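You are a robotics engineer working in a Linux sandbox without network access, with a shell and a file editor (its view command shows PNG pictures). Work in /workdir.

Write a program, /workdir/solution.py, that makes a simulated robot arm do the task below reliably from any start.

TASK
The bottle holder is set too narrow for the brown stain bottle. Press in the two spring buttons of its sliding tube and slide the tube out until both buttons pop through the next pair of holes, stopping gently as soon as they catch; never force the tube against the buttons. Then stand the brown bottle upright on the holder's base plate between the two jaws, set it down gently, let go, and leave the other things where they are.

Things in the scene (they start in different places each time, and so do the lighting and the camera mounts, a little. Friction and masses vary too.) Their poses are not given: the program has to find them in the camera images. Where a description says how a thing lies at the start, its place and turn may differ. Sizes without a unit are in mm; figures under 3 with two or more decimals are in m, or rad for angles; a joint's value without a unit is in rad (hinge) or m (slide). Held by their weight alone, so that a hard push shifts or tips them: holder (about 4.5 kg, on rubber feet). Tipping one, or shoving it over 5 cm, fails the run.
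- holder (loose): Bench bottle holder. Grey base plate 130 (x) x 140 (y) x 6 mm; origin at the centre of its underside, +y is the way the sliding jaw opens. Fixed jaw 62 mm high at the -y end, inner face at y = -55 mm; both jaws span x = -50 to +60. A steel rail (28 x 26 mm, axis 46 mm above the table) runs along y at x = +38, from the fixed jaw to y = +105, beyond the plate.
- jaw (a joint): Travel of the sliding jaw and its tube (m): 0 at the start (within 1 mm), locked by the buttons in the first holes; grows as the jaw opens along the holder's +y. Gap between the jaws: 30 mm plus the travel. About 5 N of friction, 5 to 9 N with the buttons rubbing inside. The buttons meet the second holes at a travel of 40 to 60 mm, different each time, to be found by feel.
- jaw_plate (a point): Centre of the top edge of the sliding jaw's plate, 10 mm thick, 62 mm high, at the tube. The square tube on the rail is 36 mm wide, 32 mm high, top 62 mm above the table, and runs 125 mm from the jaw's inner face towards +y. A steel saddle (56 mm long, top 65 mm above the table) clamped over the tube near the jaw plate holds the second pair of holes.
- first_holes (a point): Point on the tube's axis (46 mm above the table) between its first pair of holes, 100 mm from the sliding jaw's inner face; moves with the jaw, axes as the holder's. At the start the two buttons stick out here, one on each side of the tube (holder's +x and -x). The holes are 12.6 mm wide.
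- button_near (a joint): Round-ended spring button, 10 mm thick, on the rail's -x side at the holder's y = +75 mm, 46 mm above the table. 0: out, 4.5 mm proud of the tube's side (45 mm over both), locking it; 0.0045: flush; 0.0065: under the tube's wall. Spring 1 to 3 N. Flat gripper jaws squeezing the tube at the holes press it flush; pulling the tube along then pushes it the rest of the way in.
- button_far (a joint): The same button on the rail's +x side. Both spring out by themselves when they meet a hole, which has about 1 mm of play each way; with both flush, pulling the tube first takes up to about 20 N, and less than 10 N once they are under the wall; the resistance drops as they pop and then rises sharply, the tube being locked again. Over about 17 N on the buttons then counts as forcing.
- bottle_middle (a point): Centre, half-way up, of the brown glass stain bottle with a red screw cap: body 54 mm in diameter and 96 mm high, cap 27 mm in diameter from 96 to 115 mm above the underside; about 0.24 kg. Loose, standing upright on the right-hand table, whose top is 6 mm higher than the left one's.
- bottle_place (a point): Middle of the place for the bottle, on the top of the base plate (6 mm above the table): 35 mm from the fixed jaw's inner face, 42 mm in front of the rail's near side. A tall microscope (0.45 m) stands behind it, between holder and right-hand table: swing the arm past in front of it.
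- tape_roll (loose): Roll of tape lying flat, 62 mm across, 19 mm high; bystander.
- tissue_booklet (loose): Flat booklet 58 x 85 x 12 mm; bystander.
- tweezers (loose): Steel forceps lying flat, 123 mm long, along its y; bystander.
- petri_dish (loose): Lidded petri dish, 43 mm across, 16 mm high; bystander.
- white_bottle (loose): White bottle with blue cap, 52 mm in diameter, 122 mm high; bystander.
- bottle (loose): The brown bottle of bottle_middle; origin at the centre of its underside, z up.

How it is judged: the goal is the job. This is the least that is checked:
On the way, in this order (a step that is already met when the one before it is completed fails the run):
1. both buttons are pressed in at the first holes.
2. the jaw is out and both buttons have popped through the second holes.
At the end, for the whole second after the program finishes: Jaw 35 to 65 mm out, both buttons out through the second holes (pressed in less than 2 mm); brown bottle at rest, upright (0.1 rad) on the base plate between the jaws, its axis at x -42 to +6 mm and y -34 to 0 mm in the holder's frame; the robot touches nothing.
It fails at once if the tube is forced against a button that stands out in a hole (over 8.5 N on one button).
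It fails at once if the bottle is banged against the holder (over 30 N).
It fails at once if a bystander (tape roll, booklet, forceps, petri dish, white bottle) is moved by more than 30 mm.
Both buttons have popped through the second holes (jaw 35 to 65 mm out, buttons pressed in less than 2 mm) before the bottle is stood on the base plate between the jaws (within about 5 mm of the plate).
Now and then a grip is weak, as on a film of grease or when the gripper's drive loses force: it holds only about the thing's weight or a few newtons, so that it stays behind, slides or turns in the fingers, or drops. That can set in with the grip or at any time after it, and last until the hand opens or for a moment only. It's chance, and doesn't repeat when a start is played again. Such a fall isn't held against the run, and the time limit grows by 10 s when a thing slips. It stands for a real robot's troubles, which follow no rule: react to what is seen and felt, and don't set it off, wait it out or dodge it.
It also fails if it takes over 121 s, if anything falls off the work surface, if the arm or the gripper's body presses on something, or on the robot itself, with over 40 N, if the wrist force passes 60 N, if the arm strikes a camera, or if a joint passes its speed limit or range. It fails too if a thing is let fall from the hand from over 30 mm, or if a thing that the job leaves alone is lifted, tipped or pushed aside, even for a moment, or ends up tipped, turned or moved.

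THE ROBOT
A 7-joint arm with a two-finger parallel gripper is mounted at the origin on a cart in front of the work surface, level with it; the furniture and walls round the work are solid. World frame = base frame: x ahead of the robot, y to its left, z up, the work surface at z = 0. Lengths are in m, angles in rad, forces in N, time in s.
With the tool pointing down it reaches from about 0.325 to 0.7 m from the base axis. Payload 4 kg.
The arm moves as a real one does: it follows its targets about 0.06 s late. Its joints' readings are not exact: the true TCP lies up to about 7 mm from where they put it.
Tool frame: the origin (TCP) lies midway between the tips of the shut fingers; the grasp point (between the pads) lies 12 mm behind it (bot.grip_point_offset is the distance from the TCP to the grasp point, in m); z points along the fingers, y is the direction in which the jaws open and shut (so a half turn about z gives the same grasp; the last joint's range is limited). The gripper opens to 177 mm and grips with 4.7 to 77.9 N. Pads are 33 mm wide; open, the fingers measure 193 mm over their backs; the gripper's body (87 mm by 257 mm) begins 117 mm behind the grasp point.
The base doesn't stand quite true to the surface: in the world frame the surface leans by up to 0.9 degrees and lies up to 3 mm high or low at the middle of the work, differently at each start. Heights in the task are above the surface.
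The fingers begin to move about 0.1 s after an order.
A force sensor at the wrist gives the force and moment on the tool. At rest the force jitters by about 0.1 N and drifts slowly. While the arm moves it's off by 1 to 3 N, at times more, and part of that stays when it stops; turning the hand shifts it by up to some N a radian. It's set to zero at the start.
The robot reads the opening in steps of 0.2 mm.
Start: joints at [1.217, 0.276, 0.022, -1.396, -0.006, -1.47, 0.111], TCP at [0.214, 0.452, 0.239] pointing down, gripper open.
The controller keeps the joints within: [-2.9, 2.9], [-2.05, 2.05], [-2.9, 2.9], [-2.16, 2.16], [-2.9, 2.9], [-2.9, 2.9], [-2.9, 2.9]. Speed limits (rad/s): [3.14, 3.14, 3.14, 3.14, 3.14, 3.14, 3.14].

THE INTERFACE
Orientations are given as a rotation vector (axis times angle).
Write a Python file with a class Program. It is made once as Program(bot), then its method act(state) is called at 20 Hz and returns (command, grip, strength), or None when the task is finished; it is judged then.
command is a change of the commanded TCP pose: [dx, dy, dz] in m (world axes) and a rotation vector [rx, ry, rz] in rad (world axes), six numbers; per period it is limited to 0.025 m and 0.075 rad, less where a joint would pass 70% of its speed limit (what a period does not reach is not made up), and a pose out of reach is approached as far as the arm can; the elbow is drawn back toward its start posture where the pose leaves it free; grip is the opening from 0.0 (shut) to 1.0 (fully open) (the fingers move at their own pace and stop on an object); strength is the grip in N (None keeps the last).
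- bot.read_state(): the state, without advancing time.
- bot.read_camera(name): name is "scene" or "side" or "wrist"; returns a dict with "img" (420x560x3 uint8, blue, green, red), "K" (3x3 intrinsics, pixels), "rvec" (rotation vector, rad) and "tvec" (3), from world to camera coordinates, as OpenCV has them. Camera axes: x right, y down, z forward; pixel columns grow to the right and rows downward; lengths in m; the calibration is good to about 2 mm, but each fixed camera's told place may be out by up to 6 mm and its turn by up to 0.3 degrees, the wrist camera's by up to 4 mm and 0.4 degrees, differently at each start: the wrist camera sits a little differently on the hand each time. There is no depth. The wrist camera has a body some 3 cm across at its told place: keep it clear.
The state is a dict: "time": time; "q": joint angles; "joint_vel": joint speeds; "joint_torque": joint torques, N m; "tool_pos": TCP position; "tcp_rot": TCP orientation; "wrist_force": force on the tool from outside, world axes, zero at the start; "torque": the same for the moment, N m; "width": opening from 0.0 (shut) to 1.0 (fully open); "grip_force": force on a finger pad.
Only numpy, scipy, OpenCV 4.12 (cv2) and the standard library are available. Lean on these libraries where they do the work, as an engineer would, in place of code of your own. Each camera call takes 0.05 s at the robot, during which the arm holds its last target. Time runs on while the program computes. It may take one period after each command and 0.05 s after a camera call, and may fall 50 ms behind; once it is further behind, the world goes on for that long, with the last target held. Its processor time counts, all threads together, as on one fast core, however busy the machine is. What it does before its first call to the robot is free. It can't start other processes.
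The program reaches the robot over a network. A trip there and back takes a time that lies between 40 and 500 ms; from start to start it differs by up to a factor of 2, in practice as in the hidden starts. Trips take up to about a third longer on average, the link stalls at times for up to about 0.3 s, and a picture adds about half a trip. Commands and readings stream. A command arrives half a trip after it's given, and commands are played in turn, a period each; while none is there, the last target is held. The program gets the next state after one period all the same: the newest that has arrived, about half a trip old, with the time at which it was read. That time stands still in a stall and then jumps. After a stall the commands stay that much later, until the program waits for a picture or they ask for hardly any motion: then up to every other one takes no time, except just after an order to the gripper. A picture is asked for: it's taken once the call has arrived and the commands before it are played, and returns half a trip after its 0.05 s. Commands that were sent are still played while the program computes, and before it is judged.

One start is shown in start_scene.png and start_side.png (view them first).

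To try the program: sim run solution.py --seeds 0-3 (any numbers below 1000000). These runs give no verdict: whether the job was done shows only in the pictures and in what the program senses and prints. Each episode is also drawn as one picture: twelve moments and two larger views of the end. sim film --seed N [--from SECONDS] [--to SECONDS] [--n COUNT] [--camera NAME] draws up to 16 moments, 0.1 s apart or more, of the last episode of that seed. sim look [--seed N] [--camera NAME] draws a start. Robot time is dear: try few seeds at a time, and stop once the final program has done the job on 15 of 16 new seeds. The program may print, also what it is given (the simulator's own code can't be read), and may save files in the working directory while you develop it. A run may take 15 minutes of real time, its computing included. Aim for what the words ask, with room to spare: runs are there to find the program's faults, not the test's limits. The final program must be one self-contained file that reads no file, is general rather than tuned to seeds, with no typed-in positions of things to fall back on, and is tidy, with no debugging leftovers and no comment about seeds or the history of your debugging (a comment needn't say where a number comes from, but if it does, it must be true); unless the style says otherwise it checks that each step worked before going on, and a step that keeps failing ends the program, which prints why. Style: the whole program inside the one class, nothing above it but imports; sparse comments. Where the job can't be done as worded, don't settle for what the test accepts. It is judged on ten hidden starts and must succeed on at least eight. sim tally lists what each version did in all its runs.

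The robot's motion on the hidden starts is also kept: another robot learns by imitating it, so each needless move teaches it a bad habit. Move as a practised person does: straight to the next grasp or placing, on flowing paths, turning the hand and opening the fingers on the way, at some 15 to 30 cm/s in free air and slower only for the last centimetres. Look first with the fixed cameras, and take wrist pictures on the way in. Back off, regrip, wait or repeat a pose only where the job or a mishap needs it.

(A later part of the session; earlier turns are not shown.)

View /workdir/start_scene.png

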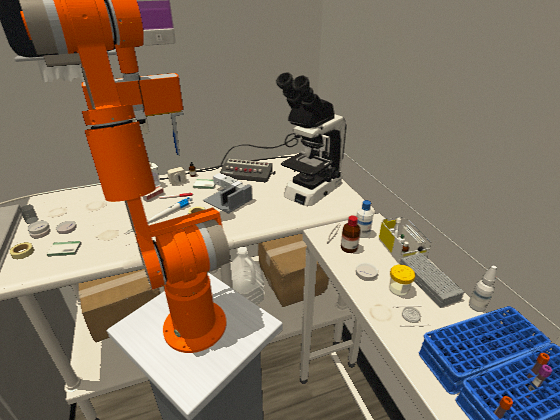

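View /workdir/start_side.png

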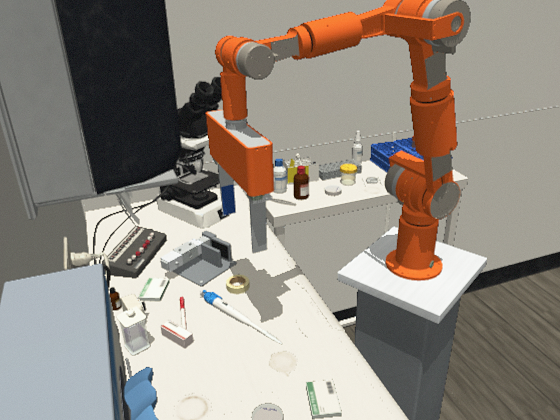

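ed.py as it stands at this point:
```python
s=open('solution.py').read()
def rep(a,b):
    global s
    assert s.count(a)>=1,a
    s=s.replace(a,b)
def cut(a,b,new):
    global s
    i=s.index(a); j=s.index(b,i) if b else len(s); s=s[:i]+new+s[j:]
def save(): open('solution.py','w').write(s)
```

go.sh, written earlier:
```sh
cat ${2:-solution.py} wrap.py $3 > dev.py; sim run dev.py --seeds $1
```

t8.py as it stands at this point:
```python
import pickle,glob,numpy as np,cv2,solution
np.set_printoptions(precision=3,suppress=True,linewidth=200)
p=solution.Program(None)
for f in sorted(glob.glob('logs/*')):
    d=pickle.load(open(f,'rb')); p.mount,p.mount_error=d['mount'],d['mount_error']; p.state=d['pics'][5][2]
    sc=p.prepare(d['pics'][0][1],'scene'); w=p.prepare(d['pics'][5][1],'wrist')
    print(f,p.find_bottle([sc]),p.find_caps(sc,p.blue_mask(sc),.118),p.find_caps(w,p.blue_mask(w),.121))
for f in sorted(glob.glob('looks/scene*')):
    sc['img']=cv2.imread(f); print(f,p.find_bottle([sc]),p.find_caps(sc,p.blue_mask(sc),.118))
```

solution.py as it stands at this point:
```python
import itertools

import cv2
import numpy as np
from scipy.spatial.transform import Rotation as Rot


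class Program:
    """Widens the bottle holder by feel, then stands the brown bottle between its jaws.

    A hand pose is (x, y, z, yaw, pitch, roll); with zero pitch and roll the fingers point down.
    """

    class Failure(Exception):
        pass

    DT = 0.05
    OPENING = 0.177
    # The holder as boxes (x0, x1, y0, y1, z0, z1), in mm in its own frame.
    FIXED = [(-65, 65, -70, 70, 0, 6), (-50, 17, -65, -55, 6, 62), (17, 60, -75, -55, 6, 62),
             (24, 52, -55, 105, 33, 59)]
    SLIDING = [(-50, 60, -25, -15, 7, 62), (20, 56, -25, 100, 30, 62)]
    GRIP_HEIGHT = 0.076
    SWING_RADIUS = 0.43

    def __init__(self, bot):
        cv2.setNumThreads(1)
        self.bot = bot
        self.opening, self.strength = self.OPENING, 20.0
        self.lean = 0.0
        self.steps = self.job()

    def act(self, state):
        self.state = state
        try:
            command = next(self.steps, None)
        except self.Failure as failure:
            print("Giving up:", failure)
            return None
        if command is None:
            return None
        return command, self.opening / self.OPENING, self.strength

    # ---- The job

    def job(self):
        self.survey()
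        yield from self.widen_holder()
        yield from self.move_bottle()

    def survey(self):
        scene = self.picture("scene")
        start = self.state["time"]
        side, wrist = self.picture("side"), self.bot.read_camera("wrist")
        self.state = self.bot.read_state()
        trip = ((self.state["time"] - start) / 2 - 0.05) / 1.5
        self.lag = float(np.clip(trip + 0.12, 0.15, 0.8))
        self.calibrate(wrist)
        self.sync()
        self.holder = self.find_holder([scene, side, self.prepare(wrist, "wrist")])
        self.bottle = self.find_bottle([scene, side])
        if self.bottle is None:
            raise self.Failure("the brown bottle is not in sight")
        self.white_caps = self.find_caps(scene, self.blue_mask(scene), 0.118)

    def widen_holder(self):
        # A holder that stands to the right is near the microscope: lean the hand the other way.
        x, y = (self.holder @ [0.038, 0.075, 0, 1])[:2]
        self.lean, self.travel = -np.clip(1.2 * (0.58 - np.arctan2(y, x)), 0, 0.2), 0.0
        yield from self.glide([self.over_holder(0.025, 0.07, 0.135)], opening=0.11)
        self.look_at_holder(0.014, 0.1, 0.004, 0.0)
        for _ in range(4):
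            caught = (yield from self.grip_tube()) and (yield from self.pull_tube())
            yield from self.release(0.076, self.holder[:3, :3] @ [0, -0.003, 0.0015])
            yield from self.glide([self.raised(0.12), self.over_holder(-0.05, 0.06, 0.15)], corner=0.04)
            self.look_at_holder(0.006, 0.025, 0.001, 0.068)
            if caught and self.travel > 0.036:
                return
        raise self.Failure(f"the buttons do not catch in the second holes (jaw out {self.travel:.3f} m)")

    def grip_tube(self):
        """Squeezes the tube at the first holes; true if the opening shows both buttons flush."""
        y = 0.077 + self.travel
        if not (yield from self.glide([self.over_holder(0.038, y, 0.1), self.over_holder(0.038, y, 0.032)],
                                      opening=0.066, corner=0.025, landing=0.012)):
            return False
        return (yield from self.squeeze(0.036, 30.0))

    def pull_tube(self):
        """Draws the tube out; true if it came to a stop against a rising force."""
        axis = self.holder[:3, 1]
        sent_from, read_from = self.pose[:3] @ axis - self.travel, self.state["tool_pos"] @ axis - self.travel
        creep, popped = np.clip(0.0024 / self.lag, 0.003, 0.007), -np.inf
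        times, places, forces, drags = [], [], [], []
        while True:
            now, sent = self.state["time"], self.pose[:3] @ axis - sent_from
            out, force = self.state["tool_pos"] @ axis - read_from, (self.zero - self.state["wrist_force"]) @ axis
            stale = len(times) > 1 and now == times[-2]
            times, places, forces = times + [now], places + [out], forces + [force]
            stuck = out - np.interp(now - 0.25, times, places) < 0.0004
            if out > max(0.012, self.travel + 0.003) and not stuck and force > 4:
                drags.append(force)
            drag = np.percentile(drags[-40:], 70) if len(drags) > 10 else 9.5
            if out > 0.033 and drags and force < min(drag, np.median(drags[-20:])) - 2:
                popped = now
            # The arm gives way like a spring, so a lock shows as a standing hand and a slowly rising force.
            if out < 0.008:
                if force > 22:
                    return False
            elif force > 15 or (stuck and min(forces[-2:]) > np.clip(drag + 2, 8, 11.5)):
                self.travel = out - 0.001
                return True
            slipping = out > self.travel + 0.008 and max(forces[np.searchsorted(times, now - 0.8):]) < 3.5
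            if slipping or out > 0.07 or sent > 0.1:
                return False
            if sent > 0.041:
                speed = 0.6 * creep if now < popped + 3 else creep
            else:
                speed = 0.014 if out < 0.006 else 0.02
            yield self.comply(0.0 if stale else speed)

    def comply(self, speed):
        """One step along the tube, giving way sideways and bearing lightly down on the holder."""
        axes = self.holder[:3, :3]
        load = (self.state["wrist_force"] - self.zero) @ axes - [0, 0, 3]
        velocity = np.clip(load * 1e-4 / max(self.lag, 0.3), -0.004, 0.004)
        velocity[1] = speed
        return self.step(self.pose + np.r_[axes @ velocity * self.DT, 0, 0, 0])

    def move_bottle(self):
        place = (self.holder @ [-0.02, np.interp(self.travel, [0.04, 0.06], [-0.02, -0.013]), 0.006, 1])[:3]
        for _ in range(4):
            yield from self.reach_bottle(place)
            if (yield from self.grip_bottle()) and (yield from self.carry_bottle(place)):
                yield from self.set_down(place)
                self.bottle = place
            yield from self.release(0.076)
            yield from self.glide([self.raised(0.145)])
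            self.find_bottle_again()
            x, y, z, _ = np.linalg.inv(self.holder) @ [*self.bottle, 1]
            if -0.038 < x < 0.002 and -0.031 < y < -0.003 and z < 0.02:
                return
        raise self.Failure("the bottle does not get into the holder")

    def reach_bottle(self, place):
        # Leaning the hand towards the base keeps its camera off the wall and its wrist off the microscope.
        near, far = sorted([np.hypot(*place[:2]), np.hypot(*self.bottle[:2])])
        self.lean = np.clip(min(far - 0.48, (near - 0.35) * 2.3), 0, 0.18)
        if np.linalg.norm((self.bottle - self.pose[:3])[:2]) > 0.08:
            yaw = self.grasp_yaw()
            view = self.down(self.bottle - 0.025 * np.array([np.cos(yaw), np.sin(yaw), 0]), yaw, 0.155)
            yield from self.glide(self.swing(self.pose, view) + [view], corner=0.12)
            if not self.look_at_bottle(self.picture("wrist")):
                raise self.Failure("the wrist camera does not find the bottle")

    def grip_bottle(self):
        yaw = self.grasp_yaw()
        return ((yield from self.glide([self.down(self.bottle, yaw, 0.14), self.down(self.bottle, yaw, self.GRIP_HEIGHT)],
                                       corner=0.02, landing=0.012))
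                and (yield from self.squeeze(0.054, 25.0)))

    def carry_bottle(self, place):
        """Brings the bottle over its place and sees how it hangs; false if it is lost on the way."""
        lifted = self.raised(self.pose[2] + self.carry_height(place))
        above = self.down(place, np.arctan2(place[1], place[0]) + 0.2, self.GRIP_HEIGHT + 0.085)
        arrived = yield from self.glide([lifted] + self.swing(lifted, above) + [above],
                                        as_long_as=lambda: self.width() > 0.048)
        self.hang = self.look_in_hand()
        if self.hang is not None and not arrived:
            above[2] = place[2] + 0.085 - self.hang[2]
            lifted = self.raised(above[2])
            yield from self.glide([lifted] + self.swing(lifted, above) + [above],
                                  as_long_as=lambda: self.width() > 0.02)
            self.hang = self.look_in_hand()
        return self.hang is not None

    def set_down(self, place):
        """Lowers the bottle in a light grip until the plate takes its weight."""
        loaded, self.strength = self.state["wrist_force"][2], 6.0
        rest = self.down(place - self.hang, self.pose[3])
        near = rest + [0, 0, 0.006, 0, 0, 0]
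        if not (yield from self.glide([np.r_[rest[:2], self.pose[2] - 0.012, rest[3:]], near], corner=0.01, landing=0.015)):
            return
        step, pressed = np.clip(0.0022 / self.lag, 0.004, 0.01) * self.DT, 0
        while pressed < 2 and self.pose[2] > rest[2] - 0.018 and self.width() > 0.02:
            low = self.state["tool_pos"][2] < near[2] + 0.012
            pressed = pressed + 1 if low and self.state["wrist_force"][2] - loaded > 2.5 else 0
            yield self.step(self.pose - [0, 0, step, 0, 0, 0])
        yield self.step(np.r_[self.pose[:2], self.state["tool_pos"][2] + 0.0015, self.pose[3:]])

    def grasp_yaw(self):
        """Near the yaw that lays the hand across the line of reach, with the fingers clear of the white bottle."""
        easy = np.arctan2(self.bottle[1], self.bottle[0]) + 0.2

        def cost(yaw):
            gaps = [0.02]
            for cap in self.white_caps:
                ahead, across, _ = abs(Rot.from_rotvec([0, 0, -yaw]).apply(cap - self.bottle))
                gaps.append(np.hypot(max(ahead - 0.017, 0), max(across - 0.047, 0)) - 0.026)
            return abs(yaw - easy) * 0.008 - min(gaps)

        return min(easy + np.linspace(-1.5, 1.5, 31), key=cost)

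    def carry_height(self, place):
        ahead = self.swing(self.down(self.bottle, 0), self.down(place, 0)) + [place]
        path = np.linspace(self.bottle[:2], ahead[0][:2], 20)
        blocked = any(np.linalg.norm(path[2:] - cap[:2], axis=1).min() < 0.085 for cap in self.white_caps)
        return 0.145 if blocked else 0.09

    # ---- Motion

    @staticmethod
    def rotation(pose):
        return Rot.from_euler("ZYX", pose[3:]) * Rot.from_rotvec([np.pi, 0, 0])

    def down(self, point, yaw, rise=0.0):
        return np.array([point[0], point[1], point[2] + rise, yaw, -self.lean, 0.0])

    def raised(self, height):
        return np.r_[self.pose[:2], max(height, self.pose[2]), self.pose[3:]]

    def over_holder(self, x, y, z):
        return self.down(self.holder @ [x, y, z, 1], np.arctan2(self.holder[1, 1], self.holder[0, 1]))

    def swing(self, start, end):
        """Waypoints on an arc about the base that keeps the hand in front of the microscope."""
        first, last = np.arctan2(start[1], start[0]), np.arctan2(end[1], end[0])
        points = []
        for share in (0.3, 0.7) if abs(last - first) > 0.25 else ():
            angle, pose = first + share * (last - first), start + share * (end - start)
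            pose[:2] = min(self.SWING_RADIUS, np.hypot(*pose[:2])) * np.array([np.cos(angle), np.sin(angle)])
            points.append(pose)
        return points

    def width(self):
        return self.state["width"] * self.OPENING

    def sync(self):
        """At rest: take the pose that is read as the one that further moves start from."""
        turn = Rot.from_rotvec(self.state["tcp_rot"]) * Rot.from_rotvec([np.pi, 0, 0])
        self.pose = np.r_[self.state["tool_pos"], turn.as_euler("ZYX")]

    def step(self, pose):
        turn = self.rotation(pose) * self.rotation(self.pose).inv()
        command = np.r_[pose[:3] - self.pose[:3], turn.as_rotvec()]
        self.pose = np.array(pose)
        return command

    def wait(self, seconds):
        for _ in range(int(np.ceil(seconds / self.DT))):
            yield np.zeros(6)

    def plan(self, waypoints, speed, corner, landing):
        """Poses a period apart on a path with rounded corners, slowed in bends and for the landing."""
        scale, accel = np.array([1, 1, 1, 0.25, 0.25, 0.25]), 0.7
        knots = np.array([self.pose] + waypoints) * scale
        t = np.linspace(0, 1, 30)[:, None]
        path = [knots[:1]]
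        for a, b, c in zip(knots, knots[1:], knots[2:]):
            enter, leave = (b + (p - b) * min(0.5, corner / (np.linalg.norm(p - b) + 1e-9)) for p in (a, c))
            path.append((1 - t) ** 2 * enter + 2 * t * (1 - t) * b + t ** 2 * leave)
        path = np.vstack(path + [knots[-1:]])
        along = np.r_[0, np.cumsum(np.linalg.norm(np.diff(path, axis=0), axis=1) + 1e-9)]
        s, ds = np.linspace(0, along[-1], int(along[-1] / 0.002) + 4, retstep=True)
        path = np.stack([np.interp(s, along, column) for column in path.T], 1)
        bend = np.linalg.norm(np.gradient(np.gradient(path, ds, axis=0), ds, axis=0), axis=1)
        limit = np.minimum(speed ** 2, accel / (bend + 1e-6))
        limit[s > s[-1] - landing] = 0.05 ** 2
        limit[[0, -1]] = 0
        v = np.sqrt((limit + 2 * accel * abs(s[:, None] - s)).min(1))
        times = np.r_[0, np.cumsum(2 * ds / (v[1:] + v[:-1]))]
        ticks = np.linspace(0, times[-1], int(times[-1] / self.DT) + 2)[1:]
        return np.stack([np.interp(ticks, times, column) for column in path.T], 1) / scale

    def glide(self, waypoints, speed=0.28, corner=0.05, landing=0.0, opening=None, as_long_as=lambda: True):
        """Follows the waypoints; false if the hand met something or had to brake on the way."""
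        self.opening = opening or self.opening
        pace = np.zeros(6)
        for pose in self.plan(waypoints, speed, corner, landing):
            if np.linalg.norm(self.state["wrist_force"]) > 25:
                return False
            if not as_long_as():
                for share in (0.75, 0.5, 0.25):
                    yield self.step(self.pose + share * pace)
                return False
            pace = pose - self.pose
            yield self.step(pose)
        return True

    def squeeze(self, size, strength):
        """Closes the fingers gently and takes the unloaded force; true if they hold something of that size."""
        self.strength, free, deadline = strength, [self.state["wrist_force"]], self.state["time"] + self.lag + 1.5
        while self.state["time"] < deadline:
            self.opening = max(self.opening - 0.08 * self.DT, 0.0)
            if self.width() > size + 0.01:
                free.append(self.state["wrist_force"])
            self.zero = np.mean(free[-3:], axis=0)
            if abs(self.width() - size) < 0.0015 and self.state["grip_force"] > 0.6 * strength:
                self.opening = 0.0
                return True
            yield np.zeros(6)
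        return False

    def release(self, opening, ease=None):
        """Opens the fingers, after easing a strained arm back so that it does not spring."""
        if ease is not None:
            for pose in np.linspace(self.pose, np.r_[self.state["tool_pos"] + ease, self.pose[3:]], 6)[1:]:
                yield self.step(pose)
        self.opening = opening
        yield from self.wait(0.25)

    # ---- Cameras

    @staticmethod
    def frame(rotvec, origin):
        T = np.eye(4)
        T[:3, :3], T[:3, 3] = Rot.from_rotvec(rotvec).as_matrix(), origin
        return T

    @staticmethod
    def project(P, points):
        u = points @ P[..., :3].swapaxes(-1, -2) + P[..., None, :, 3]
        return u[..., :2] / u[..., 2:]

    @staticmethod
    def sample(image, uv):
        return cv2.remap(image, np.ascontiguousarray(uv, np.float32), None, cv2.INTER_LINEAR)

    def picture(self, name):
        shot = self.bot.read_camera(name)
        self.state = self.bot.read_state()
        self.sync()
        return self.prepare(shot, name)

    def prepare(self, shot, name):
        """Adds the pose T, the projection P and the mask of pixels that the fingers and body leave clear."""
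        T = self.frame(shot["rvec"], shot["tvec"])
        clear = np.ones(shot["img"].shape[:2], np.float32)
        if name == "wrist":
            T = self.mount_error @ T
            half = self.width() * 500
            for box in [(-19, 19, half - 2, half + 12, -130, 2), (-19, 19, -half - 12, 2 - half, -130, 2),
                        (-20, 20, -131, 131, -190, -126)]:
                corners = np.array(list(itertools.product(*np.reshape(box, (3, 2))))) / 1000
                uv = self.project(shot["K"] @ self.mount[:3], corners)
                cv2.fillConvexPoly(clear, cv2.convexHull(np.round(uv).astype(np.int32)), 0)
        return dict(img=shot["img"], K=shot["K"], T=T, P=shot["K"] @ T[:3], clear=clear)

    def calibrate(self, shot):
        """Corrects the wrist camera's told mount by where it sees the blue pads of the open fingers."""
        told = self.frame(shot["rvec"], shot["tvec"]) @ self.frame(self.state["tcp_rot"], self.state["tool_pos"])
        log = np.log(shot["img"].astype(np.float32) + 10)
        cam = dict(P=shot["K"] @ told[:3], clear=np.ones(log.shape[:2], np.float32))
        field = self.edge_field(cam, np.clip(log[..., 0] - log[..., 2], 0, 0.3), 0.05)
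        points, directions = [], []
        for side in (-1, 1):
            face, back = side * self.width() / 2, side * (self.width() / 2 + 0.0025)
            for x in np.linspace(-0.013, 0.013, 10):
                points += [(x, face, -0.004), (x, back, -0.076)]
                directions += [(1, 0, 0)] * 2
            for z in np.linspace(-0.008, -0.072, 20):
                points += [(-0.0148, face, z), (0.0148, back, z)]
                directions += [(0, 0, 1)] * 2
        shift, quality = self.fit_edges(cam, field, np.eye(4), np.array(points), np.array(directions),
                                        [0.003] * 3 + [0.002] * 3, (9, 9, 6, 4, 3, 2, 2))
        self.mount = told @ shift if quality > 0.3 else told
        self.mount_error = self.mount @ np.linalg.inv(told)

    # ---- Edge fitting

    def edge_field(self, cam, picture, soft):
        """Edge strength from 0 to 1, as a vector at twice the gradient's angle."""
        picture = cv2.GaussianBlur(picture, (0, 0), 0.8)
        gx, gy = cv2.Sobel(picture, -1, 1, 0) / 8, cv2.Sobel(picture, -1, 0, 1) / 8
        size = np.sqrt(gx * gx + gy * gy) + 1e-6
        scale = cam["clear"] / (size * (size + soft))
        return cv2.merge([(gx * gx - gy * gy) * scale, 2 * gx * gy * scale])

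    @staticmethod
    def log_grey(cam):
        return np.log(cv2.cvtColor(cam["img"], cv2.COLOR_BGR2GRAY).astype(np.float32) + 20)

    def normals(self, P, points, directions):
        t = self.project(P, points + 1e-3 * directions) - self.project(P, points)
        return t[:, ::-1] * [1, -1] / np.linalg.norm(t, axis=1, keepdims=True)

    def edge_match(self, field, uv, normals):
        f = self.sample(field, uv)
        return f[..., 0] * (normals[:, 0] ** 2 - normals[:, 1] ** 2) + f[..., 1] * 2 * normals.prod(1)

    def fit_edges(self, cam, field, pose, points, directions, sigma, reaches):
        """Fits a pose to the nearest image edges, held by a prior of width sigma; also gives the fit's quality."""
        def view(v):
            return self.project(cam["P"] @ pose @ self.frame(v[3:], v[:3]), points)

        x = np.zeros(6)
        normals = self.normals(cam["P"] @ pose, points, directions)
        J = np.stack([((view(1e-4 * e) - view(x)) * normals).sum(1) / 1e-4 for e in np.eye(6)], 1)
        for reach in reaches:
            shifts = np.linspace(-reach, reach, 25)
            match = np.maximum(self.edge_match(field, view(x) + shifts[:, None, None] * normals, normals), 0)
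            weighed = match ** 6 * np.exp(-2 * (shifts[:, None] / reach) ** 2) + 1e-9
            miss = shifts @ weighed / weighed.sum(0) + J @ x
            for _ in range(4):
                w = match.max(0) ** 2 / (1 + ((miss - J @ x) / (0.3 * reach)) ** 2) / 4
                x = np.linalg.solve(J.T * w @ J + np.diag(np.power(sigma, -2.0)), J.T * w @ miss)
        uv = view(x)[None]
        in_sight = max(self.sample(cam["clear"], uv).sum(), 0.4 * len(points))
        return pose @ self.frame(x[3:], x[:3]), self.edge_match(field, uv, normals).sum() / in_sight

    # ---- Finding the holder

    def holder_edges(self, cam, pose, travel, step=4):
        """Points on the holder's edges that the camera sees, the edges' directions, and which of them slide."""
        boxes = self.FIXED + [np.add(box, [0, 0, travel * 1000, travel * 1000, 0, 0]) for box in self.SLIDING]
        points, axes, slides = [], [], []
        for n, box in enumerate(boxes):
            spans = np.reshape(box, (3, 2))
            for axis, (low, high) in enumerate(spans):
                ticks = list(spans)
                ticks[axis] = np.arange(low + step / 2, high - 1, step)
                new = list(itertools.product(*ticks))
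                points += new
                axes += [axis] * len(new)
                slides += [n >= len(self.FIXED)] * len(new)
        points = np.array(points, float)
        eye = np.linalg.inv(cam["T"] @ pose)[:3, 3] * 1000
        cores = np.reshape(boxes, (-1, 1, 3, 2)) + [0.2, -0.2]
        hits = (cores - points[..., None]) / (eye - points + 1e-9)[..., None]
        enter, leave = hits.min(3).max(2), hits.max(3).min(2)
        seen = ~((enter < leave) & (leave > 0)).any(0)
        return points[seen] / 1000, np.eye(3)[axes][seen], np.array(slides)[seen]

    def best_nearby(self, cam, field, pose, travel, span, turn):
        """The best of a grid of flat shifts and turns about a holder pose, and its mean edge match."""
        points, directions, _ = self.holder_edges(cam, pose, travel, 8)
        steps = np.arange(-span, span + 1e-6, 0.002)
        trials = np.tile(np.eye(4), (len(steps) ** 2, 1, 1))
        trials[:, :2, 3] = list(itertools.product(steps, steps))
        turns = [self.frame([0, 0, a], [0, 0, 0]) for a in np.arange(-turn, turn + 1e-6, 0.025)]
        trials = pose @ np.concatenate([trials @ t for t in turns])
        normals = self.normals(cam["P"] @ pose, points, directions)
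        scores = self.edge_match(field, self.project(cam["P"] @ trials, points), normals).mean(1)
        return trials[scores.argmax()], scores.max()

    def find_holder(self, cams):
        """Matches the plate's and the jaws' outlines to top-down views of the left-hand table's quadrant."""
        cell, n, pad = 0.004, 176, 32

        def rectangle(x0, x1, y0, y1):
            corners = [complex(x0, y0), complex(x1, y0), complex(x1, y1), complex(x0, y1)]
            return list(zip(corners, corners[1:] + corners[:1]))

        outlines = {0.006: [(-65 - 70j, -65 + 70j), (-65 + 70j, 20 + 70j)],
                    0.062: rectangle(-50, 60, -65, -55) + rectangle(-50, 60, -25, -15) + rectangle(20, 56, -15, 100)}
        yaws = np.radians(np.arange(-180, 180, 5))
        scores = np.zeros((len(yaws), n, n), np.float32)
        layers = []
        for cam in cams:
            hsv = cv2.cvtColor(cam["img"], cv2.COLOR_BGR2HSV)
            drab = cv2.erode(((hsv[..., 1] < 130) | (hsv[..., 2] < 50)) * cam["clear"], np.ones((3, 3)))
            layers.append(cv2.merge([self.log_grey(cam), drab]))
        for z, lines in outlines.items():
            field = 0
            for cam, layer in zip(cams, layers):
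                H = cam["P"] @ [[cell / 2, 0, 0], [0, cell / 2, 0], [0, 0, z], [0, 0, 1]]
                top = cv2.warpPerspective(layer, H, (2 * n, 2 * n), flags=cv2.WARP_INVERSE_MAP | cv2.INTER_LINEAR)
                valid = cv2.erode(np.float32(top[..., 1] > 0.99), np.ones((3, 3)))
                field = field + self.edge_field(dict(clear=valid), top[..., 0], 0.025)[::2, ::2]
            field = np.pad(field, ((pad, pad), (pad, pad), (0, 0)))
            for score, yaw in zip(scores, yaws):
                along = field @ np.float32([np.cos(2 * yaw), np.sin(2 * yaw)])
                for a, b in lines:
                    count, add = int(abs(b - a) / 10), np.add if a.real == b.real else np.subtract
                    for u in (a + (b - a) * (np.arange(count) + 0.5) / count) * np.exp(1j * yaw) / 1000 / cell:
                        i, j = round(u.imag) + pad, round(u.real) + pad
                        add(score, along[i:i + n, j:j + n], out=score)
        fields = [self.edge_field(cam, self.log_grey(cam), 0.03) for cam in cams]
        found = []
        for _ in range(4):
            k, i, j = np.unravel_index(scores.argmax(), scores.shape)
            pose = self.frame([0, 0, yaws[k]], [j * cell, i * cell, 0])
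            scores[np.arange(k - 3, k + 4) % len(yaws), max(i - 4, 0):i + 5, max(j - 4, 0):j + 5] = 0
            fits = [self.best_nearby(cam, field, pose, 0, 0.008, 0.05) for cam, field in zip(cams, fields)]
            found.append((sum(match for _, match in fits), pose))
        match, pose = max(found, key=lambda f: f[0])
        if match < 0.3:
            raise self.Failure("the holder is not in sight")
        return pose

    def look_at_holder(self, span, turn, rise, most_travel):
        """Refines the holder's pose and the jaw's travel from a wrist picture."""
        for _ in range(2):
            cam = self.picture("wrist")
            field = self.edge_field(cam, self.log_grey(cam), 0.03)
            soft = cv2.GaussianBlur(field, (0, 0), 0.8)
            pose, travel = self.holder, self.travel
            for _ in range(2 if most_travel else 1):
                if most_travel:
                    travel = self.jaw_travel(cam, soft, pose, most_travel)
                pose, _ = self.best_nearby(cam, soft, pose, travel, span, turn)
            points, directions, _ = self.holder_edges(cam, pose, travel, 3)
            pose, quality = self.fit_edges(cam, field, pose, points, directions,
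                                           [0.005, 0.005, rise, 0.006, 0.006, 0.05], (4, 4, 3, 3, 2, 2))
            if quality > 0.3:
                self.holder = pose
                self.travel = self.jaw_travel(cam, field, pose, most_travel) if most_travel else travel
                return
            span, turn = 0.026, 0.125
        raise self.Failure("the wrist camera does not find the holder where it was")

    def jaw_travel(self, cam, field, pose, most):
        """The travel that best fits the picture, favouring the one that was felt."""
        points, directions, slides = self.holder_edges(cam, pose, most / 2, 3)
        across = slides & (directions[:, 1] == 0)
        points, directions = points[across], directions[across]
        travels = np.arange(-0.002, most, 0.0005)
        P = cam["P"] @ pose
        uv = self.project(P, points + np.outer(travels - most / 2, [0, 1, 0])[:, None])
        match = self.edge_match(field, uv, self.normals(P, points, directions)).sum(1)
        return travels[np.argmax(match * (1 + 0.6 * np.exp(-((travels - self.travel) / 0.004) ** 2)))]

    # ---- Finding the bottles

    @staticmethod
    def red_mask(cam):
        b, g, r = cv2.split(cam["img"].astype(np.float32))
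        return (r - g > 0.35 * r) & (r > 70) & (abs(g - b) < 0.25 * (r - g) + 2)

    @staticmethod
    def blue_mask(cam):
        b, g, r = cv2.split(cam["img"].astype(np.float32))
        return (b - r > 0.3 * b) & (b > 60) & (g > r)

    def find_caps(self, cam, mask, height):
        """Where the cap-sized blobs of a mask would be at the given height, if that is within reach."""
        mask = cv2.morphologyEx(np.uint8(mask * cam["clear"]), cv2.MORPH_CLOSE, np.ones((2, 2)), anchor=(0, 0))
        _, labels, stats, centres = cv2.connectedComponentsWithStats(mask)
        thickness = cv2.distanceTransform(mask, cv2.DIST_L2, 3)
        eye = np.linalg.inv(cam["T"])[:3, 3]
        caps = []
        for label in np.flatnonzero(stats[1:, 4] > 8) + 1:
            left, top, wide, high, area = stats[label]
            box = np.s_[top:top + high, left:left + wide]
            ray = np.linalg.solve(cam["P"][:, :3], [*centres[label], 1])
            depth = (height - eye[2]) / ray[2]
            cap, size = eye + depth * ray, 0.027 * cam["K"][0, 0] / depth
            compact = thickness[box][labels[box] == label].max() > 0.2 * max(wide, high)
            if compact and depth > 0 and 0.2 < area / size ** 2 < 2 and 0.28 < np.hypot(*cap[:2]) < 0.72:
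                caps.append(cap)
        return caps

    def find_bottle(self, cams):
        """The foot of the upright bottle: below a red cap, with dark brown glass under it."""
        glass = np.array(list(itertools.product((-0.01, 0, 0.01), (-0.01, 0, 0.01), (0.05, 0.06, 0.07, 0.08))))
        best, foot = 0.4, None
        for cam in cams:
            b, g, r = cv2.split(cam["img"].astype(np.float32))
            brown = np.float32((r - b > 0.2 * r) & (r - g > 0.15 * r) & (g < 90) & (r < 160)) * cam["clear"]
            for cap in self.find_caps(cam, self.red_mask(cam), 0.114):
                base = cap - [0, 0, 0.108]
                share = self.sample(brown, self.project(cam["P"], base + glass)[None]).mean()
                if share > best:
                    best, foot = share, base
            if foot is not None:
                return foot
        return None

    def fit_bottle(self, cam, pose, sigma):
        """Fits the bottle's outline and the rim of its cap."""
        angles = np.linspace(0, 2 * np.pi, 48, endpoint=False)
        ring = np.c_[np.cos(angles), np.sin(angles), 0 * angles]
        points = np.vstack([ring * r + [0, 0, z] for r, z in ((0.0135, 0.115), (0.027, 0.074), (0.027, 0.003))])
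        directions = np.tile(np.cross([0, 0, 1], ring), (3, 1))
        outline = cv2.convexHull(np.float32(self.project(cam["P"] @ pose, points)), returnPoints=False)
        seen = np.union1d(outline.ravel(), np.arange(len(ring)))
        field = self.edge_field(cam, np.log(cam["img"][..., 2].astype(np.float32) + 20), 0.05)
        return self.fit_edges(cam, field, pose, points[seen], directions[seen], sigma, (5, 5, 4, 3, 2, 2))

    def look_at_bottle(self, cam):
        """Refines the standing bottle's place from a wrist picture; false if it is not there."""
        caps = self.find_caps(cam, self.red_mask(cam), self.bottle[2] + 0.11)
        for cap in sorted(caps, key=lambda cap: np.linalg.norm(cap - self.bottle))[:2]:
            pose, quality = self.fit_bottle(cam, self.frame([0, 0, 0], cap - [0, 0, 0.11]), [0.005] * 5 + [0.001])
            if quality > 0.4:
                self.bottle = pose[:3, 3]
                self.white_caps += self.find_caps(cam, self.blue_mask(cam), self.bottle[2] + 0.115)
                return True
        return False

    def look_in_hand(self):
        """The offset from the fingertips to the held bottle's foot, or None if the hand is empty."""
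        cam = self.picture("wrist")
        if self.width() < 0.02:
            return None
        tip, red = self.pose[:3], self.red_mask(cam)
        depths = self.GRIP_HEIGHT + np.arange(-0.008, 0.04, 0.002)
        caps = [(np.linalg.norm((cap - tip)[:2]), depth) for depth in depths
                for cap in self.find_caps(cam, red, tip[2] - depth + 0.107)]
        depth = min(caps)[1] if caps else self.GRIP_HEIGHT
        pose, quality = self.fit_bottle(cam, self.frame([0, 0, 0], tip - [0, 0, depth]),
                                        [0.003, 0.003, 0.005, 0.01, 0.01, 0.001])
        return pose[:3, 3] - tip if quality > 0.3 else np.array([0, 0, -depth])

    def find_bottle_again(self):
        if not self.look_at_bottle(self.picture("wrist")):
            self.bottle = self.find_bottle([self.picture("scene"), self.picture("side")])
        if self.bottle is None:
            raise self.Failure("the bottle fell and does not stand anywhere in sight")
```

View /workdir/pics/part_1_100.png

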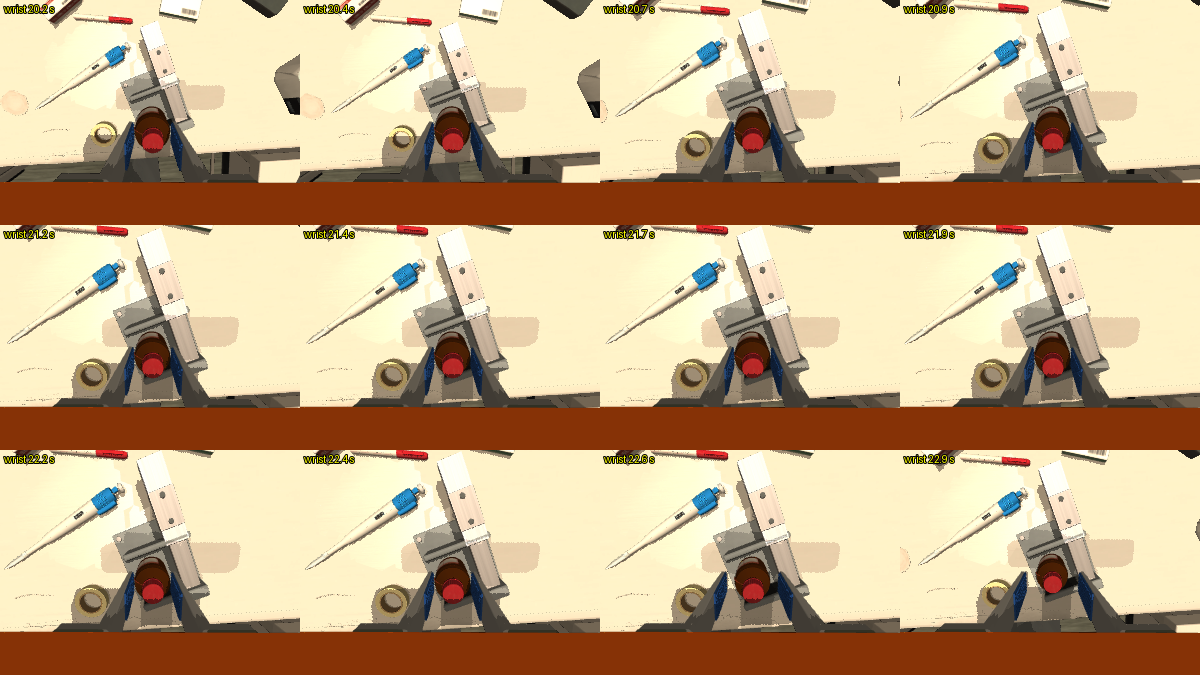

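```bash
cd /workdir; cp solution.py v1_solution.py; python3 - <<'E'
from ed import *
rep('''        self.bottle = self.find_bottle([scene, side])
        if self.bottle is None:
            raise''','''        if not self.find_bottle([scene, side], may_lie=False):
            raise''')
cut('    def move_bottle','    def set_down','''    def move_bottle(self):
        place = (self.holder @ [-0.02, np.interp(self.travel, [0.04, 0.06], [-0.02, -0.013]), 0.006, 1])[:3]
        in_view = False
        for _ in range(4):
            # Leaning the hand towards the base keeps its camera off the wall and its wrist off the microscope.
            near, far = sorted([np.hypot(*place[:2]), np.hypot(*self.bottle[:2])])
            self.lean = np.clip(min(far - 0.48, (near - 0.35) * 2.3), 0, 0.18)
            if not in_view:
                yield from self.reach_bottle()
            fallen = self.lying is not None
            if (yield from self.right_bottle(place) if fallen else self.carry_bottle(place)):
                yield from self.set_down(place)
                self.bottle = place
            yield from self.release(0.076)
            upright_hand = [self.down(self.pose, self.easy_yaw(self.pose), 0.07)] if fallen else []
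            yield from self.glide([self.raised(0.145)] + upright_hand, corner=0.02)
            in_view = self.look_at_bottle()
            if not in_view and not self.find_bottle([self.picture("scene"), self.picture("side")]):
                raise self.Failure("the bottle slipped from the hand and is nowhere on the tables")
            x, y, z, _ = np.linalg.inv(self.holder) @ [*self.bottle, 1]
            if self.lying is None and -0.038 < x < 0.002 and -0.031 < y < -0.003 and z < 0.02:
                return
            in_view = in_view and np.linalg.norm((self.bottle - self.pose[:3])[:2]) < 0.08
        raise self.Failure("the bottle does not get into the holder")

    def reach_bottle(self):
        yaw = self.grasp_yaw()
        middle = self.bottle if self.lying is None else self.bottle + 0.06 * self.lying - [0, 0, 0.027]
        view = self.down(middle - 0.025 * np.array([np.cos(yaw), np.sin(yaw), 0]), yaw, 0.155)
        yield from self.glide(self.swing(self.pose, view) + [view], corner=0.12)
        if not self.look_at_bottle():
            raise self.Failure("the wrist camera does not find the bottle")

    def carry_bottle(self, place):
        """Grips the standing bottle and brings it over its place; false if it is lost on the way."""
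        grasp = self.down(self.bottle, self.grasp_yaw(), self.GRIP_HEIGHT)
        if not (yield from self.grip([grasp + [0, 0, 0.064, 0, 0, 0], grasp], 0.054, 25.0)):
            return False
        above = self.down(place, self.easy_yaw(place), self.GRIP_HEIGHT + 0.085)
        lift = self.carry_height(place)
        for least_width in (0.048, 0.02):
            lifted = self.raised(self.bottle[2] + lift + (self.GRIP_HEIGHT if least_width > 0.03 else -self.hang[2]))
            arrived = yield from self.glide([lifted] + self.swing(lifted, above) + [above],
                                            as_long_as=lambda: self.width() > least_width)
            self.hang = self.look_in_hand()
            if arrived or self.hang is None:
                return self.hang is not None
            # The bottle has slid down to its cap: go on higher.
            above[2] = place[2] + 0.085 - self.hang[2]
        raise self.Failure("the way to the holder is blocked")

    def right_bottle(self, place):
        """Grips a fallen bottle from its cap's side and turns it upright on the way; false if it is lost."""
        tip = self.bottle + 0.078 * self.lying - [0, 0, 0.008]
        wrist = tip + 0.18 * self.lying
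        x, y, _, _ = np.linalg.inv(self.holder) @ [*tip, 1]
        if not 0.27 < np.hypot(*wrist[:2]) < 0.66 or (abs(x) < 0.08 and -0.09 < y < 0.09):
            raise self.Failure("the bottle has fallen over where the hand has no room to grip it")
        facing = 1 if self.lying[:2] @ tip[:2] > 0 else -1
        yaw, pitch = np.arctan2(facing * self.lying[1], facing * self.lying[0]), 0.44 * facing
        grasp = np.r_[tip, yaw, pitch, 0]
        if not (yield from self.grip([grasp + [0, 0, 0.13, 0, 0, 0], grasp], 0.054, 35.0)):
            return False
        lifted = self.raised(0.19)
        yaw = np.arctan2(place[1], place[0]) + 1.9 - (np.pi if facing > 0 else 0)
        above = np.r_[place + [0, 0, 0.17], yaw, pitch - facing * np.pi / 2, 0]
        arrived = yield from self.glide([lifted] + self.swing(lifted, above) + [above], speed=0.2,
                                        as_long_as=lambda: self.width() > 0.048)
        yield from self.wait(self.lag)
        self.sync()
        self.hang = (self.rotation(above) * self.rotation(grasp).inv()).apply(self.bottle - tip)
        return arrived and self.width() > 0.048

''')
rep('''        rest = self.down(place - self.hang, self.pose[3])
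''','''        rest = np.r_[place - self.hang, self.pose[3:]]
''')
cut('''        if not (yield from self.glide([np.r_[rest[:2]''','        yield self.step(np.r_[self.pose[:2], self.state','''        centred = np.r_[rest[:2], self.pose[2] - 0.012, rest[3:]]
        if not (yield from self.glide([centred, near], corner=0.01, landing=0.015)):
            raise self.Failure("the bottle meets something on its way down")
        step, pressed = np.clip(0.0022 / self.lag, 0.004, 0.01) * self.DT, 0
        while pressed < 3 and self.pose[2] > rest[2] - 0.018 and self.width() > 0.02:
            relief = self.state["wrist_force"][2] - loaded
            low = self.state["tool_pos"][2] < near[2] + 0.005
            pressed = pressed + (1 if relief < 4 else 3) if low and relief > 1.7 else 0
            yield self.step(self.pose - [0, 0, step, 0, 0, 0])
''')
cut('    def grasp_yaw','        def cost','''    @staticmethod
    def easy_yaw(point):
        """The yaw that lays the hand's long body across the line of reach."""
        return np.arctan2(point[1], point[0]) + 0.2

    def grasp_yaw(self):
        """A yaw near the easy one that keeps the fingers clear of the white bottle."""
        easy = self.easy_yaw(self.bottle)

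''')
rep('gaps = [0.02]','gaps = [0.014]')
cut('''        y = 0.077 + self.travel''','    def pull_tube','''        y = 0.077 + self.travel
        self.opening = 0.066
        return (yield from self.grip([self.over_holder(0.038, y, z) for z in (0.1, 0.032)], 0.036, 30.0))

''')
rep('''    def squeeze(self, size, strength):
        """Closes the fingers gently and takes the unloaded force; true if they hold something of that size."""
''','''    def grip(self, approach, size, strength):
        """Approaches, closes gently and notes the unloaded force; true if the hand holds a thing of that size."""
        if not (yield from self.glide(approach, corner=0.022, landing=0.012)):
            return False
''')
rep('''        yield from self.glide([self.over_holder(0.025, 0.07, 0.135)], opening=0.11)''','''        self.opening = 0.11
        yield from self.glide([self.over_holder(0.025, 0.07, 0.135)])''')
rep(' opening=None, as_long',' as_long'); rep('''        self.opening = opening or self.opening
''','')
cut('    def find_bottle(','    def fit_bottle','''    def find_bottle(self, cams, may_lie=True):
        """Finds brown glass behind a red cap; sets the bottle's foot and, if it lies, its direction."""
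        angles = np.linspace(0, 2 * np.pi, 8, endpoint=False)
        glass = np.array([(0.02 * np.cos(a), 0.02 * np.sin(a), z) for a in angles for z in (0.007, 0.06, 0.07, 0.08)])
        poses = []
        for cam in cams:
            red = self.red_mask(cam)
            poses += [self.frame([0, 0, 0], cap - [0, 0, 0.108]) for cap in self.find_caps(cam, red, 0.114)]
            for cap in self.find_caps(cam, red, 0.03) if may_lie else ():
                for a in np.radians(np.arange(0, 360, 3)):
                    axis = np.array([np.cos(a), np.sin(a), 0])
                    poses.append(self.frame(np.cross([0, 0, np.pi / 2], axis), cap - 0.106 * axis))
        if not poses:
            return False
        shares = []
        for cam in cams:
            b, g, r = cv2.split(cam["img"].astype(np.float32))
            brown = np.float32((r - b > 0.2 * r) & (r - g > 0.15 * r) & (g < 90) & (r < 160)) * cam["clear"]
            uv = self.project(cam["P"] @ np.array(poses), glass)
            shares.append(self.sample(cv2.blur(brown, (3, 3)), uv).mean(1))
        best = np.argmax(np.sum(shares, 0))
        if np.max(shares, 0)[best] < 0.45:
            return False
        self.bottle, axis = poses[best][:3, 3], poses[best][:3, 2]
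        self.lying = axis if axis[2] < 0.5 else None
        return True

''')
cut('    def look_at_bottle','    def look_in_hand','''    def look_at_bottle(self):
        """Refines the bottle's place from a wrist picture; false if it is not in it."""
        cam = self.picture("wrist")
        ground = self.bottle[2] if self.lying is None else 0.003
        caps = self.find_caps(cam, self.red_mask(cam), ground + 0.11)
        for cap in sorted(caps, key=lambda cap: np.linalg.norm(cap - self.bottle))[:2]:
            pose, quality = self.fit_bottle(cam, self.frame([0, 0, 0], cap - [0, 0, 0.11]), [0.005] * 5 + [0.001])
            if quality > 0.42:
                self.bottle, self.lying = pose[:3, 3], None
                near = self.find_caps(cam, self.blue_mask(cam), ground + 0.115)
                self.white_caps = near + [old for old in self.white_caps
                                          if all(np.linalg.norm(old - new) > 0.04 for new in near)]
                return True
        return self.find_bottle([cam])

''')
cut('''
    def find_bottle_again''',None,'')
rep('''        ahead = self.swing(''','''        """How high to lift the bottle: over the white one if that stands in the way."""
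        ahead = self.swing(''')
save()
E
sed -i 's/print(f,p.find_bottle(\[sc\])/print(f,p.find_bottle([sc],False),p.bottle/' t8.py; python3 t8.py | cut -c1-70; cat >> t8.py <<'E'
for f in sorted(glob.glob('logs/*')):
    d=pickle.load(open(f,'rb')); p.mount,p.mount_error=d['mount'],d['mount_error']; p.state=d['pics'][5][2]
    C=[p.prepare(d['pics'][k][1],d['pics'][k][0]) for k in (0,1,5,7)]
    print(f,p.find_bottle(C[:2],False),p.bottle,p.find_bottle(C[:2]),p.bottle,p.lying,p.find_bottle(C[2:3]),p.bottle,p.lying,p.find_bottle(C[3:]),p.lying)
E
python3 t8.py | tail -8
cat > fault.py <<'E'

Logged=Program
class Program(Logged):
    MODE=None
    def act(s,st):
        r=Logged.act(s,st)
        if r is None: return r
        ph=s.phase(); n=s.__dict__.setdefault('cnt',{}); n[ph]=n.get(ph,0)+1; c,g,F=r
        T=n.get('widen_holder/pull_tube',0) if 'pull' in ph else 0
        B=n.get('move_bottle/carry_bottle/glide',0) if ph=='move_bottle/carry_bottle/glide' else 0
        if T==s.TUBE[0]: s.weak=s.TUBE[1]; s.wg=.040
        if B==s.BOT[0]: s.weak=s.BOT[1]; s.wg=.057
        if getattr(s,'weak',0)>0:
            s.weak-=1
            if s.opening>.06: s.weak=0
            else: g=s.wg/.177
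        return c,g,F
E
(cat fault.py; echo "    TUBE=(50,999); BOT=(1,9)") > f1.py; (cat fault.py; echo "    TUBE=(45,8); BOT=(19,8)") > f2.py
rm logs/*; sh go.sh 101 solution.py f1.py;  sh go.sh 102 solution.py f2.py
```

```text
logs/344_333.pkl True [ 0.493 -0.115  0.006] [array([0.247, 0.331, 0.1
logs/371_308.pkl True [ 0.531 -0.172  0.006] [array([ 0.637, -0.103,  
logs/383_306.pkl True [ 0.385 -0.226  0.006] [array([0.225, 0.313, 0.1
logs/399_281.pkl True [ 0.584 -0.091  0.006] [array([0.227, 0.321, 0.1
logs/413_356.pkl True [ 0.482 -0.064  0.006] [array([0.234, 0.324, 0.1
logs/439_225.pkl True [ 0.495 -0.219  0.006] [array([0.242, 0.333, 0.1
logs/469_200.pkl True [ 0.404 -0.247  0.006] [array([ 0.588, -0.123,  
logs/474_365.pkl True [ 0.462 -0.111  0.006] [array([ 0.658, -0.171,  
looks/scene_10.png True [ 0.475 -0.17   0.006] [array([0.232, 0.313, 0
looks/scene_11.png True [ 0.513 -0.163  0.006] [array([0.244, 0.285, 0
looks/scene_12.png True [ 0.424 -0.266  0.006] [array([ 0.634, -0.174,
looks/scene_13.png True [ 0.461 -0.266  0.006] [array([0.249, 0.327, 0
looks/scene_14.png True [ 0.603 -0.197  0.006] [array([0.201, 0.274, 0
looks/scene_15.png True [ 0.387 -0.219  0.006] [array([0.227, 0.305, 0
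looks/scene_16.png True [ 0.475 -0.158  0.006] [array([0.246, 0.291, 0
looks/scene_17.png True [ 0.482 -0.231  0.006] [array([ 0.603, -0.148,
looks/scene_18.png True [ 0.375 -0.281  0.006] [array([ 0.602, -0.175,
looks/scene_19.png True [ 0.486 -0.19   0.006] [array([0.23 , 0.27 , 0
looks/scene_20.png True [ 0.501 -0.193  0.006] [array([ 0.63 , -0.138,
looks/scene_21.png True [ 0.476 -0.26   0.006] [array([0.248, 0.293, 0
looks/scene_22.png True [ 0.499 -0.135  0.006] [array([0.227, 0.3  , 0
looks/scene_23.png True [ 0.382 -0.254  0.006] [array([0.26 , 0.309, 0
looks/scene_24.png True [ 0.406 -0.25   0.006] [array([ 0.596, -0.181,
looks/scene_25.png True [ 0.47  -0.116  0.006] [array([0.209, 0.255, 0
looks/scene_26.png True [ 0.497 -0.185  0.006] [array([ 0.639, -0.167,
looks/scene_27.png True [ 0.356 -0.275  0.006] [array([0.248, 0.322, 0
looks/scene_28.png True [ 0.481 -0.135  0.006] [array([ 0.608, -0.129,
looks/scene_29.png True [ 0.458 -0.174  0.006] [array([ 0.604, -0.152,
logs/344_333.pkl True [ 0.493 -0.115  0.006] True [ 0.493 -0.115  0.006] None True [ 0.494 -0.112  0.006] None True None
logs/371_308.pkl True [ 0.531 -0.189  0.006] True [ 0.531 -0.189  0.006] None True [ 0.531 -0.175  0.006] None True None
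logs/383_306.pkl True [ 0.385 -0.226  0.006] True [ 0.385 -0.226  0.006] None False [ 0.385 -0.226  0.006] None True None
logs/399_281.pkl True [ 0.584 -0.091  0.006] True [ 0.584 -0.091  0.006] None True [ 0.592 -0.095  0.006] None True None
logs/413_356.pkl True [ 0.482 -0.064  0.006] True [ 0.504 -0.062  0.03 ] [0.809 0.588 0.   ] True [ 0.499 -0.057  0.006] None True None
logs/439_225.pkl True [ 0.495 -0.219  0.006] True [ 0.495 -0.219  0.006] None True [ 0.502 -0.22   0.006] None True None
logs/469_200.pkl True [ 0.418 -0.248  0.006] True [ 0.418 -0.248  0.006] None True [ 0.422 -0.244  0.006] None True None
logs/474_365.pkl True [ 0.473 -0.101  0.006] True [ 0.473 -0.101  0.006] None True [ 0.471 -0.105  0.006] None True None
seed 101: ran (36.76 s, 0.19 s of it while the program computed)
  peaks (forces smoothed over 0.04 s; joint_speed as a share of its limit): {'wrist_N': 16.41, 'joint_speed': 0.3}
  printed:
      fit t=1.2 q=0.66 [-0.1  1.1 -0.6] [ 0. -0. -0.] moved [-0.1  1.1 -0.6]
    0.0 widen_holder/glide w=177.0 trav=0.0
      fit t=3.2 q=0.58 [399.9 281.9  -5.1] [ 0.1 -0.3  3.7] moved [-0.1 -0.1 -5.1]
    2.8 widen_holder/grip_tube w=110.0 trav=0.0
    5.2 widen_holder/pull_tube w=35.8 trav=0.0
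    9.0 widen_holder/release w=40.0 trav=0.0
    9.5 widen_holder/glide w=40.0 trav=0.0
      fit t=11.3 q=0.58 [399.5 281.5  -4.7] [ 0.  -0.3  3.7] moved [-0.4 -0.4  0.5]
    10.7 widen_holder/grip_tube w=76.0 trav=27.0
    13.4 widen_holder/pull_tube w=35.8 trav=27.0
    16.4 widen_holder/release w=35.8 trav=44.0
    16.9 widen_holder/glide w=35.8 trav=44.0
      fit t=18.6 q=0.61 [399.5 281.6  -4.5] [ 0.  -0.2  3.7] moved [0.  0.1 0.2]
    18.1 move_bottle/reach_bottle w=76.0 trav=44.5
      fit t=21.7 q=0.80 [591.1 -95.5   4.8] [ 0.  -0.1  0. ] moved [-0.7 -1.  -1.2]
    21.3 move_bottle/carry_bottle w=76.0 trav=44.5
    24.4 move_bottle/release w=0.4 trav=44.5
    25.2 move_bottle/glide w=0.4 trav=44.5
      fit t=25.6 q=0.75 [592.7 -95.9   2.7] [-0.  -0.1  0. ] moved [-0.3 -1.6 -2.1]
    25.2 move_bottle/reach_bottle w=69.4 trav=44.5
      fit t=26.8 q=0.81 [592.  -95.5   3. ] [ 0.  -0.1  0. ] moved [-0.6 -0.8  0.3]
    26.4 move_bottle/carry_bottle w=76.0 trav=44.5
      fit t=29.8 q=0.66 [568.4 -75.1  57.2] [-0.  -0.1 -0. ] moved [ 1.2 -1.1  0.4]
      fit t=32.5 q=0.56 [379.6 260.7  93.4] [-0.  -0.1  0. ] moved [-0.4  0.1 -2.1]
    32.0 move_bottle/set_down w=26.3 trav=44.5
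    34.2 move_bottle/release w=27.0 trav=44.5
    34.4 move_bottle/glide w=27.0 trav=44.5
      fit t=35.3 q=0.57 [379.9 259.4  -0.2] [-0. -0.  0.] moved [ 0.4 -1.3 -1.7]
    34.9  w=76.0 trav=44.5
    log 399_281 lag 0.38
seed 101 drawn, picture: /workdir/pics/film_25_101.png
1 run
seed 102: ran (33.86 s, 0.24 s of it while the program computed)
  peaks (forces smoothed over 0.04 s; joint_speed as a share of its limit): {'wrist_N': 17.85, 'joint_speed': 0.25}
  printed:
      fit t=1.6 q=0.66 [3.2 0.4 3.9] [-0. -0. -0.] moved [3.2 0.4 3.9]
    0.0 widen_holder/glide w=177.0 trav=0.0
      fit t=4.1 q=0.55 [469.3 199.7  -4.4] [ 0.2 -0.1 -5. ] moved [ 0.4 -2.3 -4.4]
    3.5 widen_holder/grip_tube w=110.0 trav=0.0
    6.1 widen_holder/pull_tube w=35.8 trav=0.0
    9.7 widen_holder/release w=35.6 trav=0.0
    10.2 widen_holder/glide w=35.6 trav=0.0
      fit t=12.0 q=0.48 [469.7 200.3  -3.8] [ 0.1 -0.  -4.8] moved [0.4 0.6 0.6]
    11.4 widen_holder/grip_tube w=76.0 trav=18.5
    14.3 widen_holder/pull_tube w=35.8 trav=18.5
    20.1 widen_holder/release w=35.6 trav=51.5
    20.5 widen_holder/glide w=35.6 trav=51.5
      fit t=22.4 q=0.48 [469.3 200.8  -3.1] [ 0.1  0.1 -5. ] moved [-0.4  0.5  0.7]
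    21.8 move_bottle/reach_bottle w=76.0 trav=52.5
      fit t=25.9 q=0.78 [ 420.5 -244.2    1.2] [ 0. -0.  0.] moved [-2.7 -0.  -4.8]
    25.3 move_bottle/carry_bottle w=76.0 trav=52.5
    29.7 move_bottle/release w=0.4 trav=52.5
    30.5 move_bottle/glide w=0.4 trav=52.5
    Giving up: the bottle slipped from the hand and is nowhere on the tables
    30.6  w=76.0 trav=52.5
    log 469_200 lag 0.48
seed 102 drawn, picture: /workdir/pics/film_26_102.png
1 run
```

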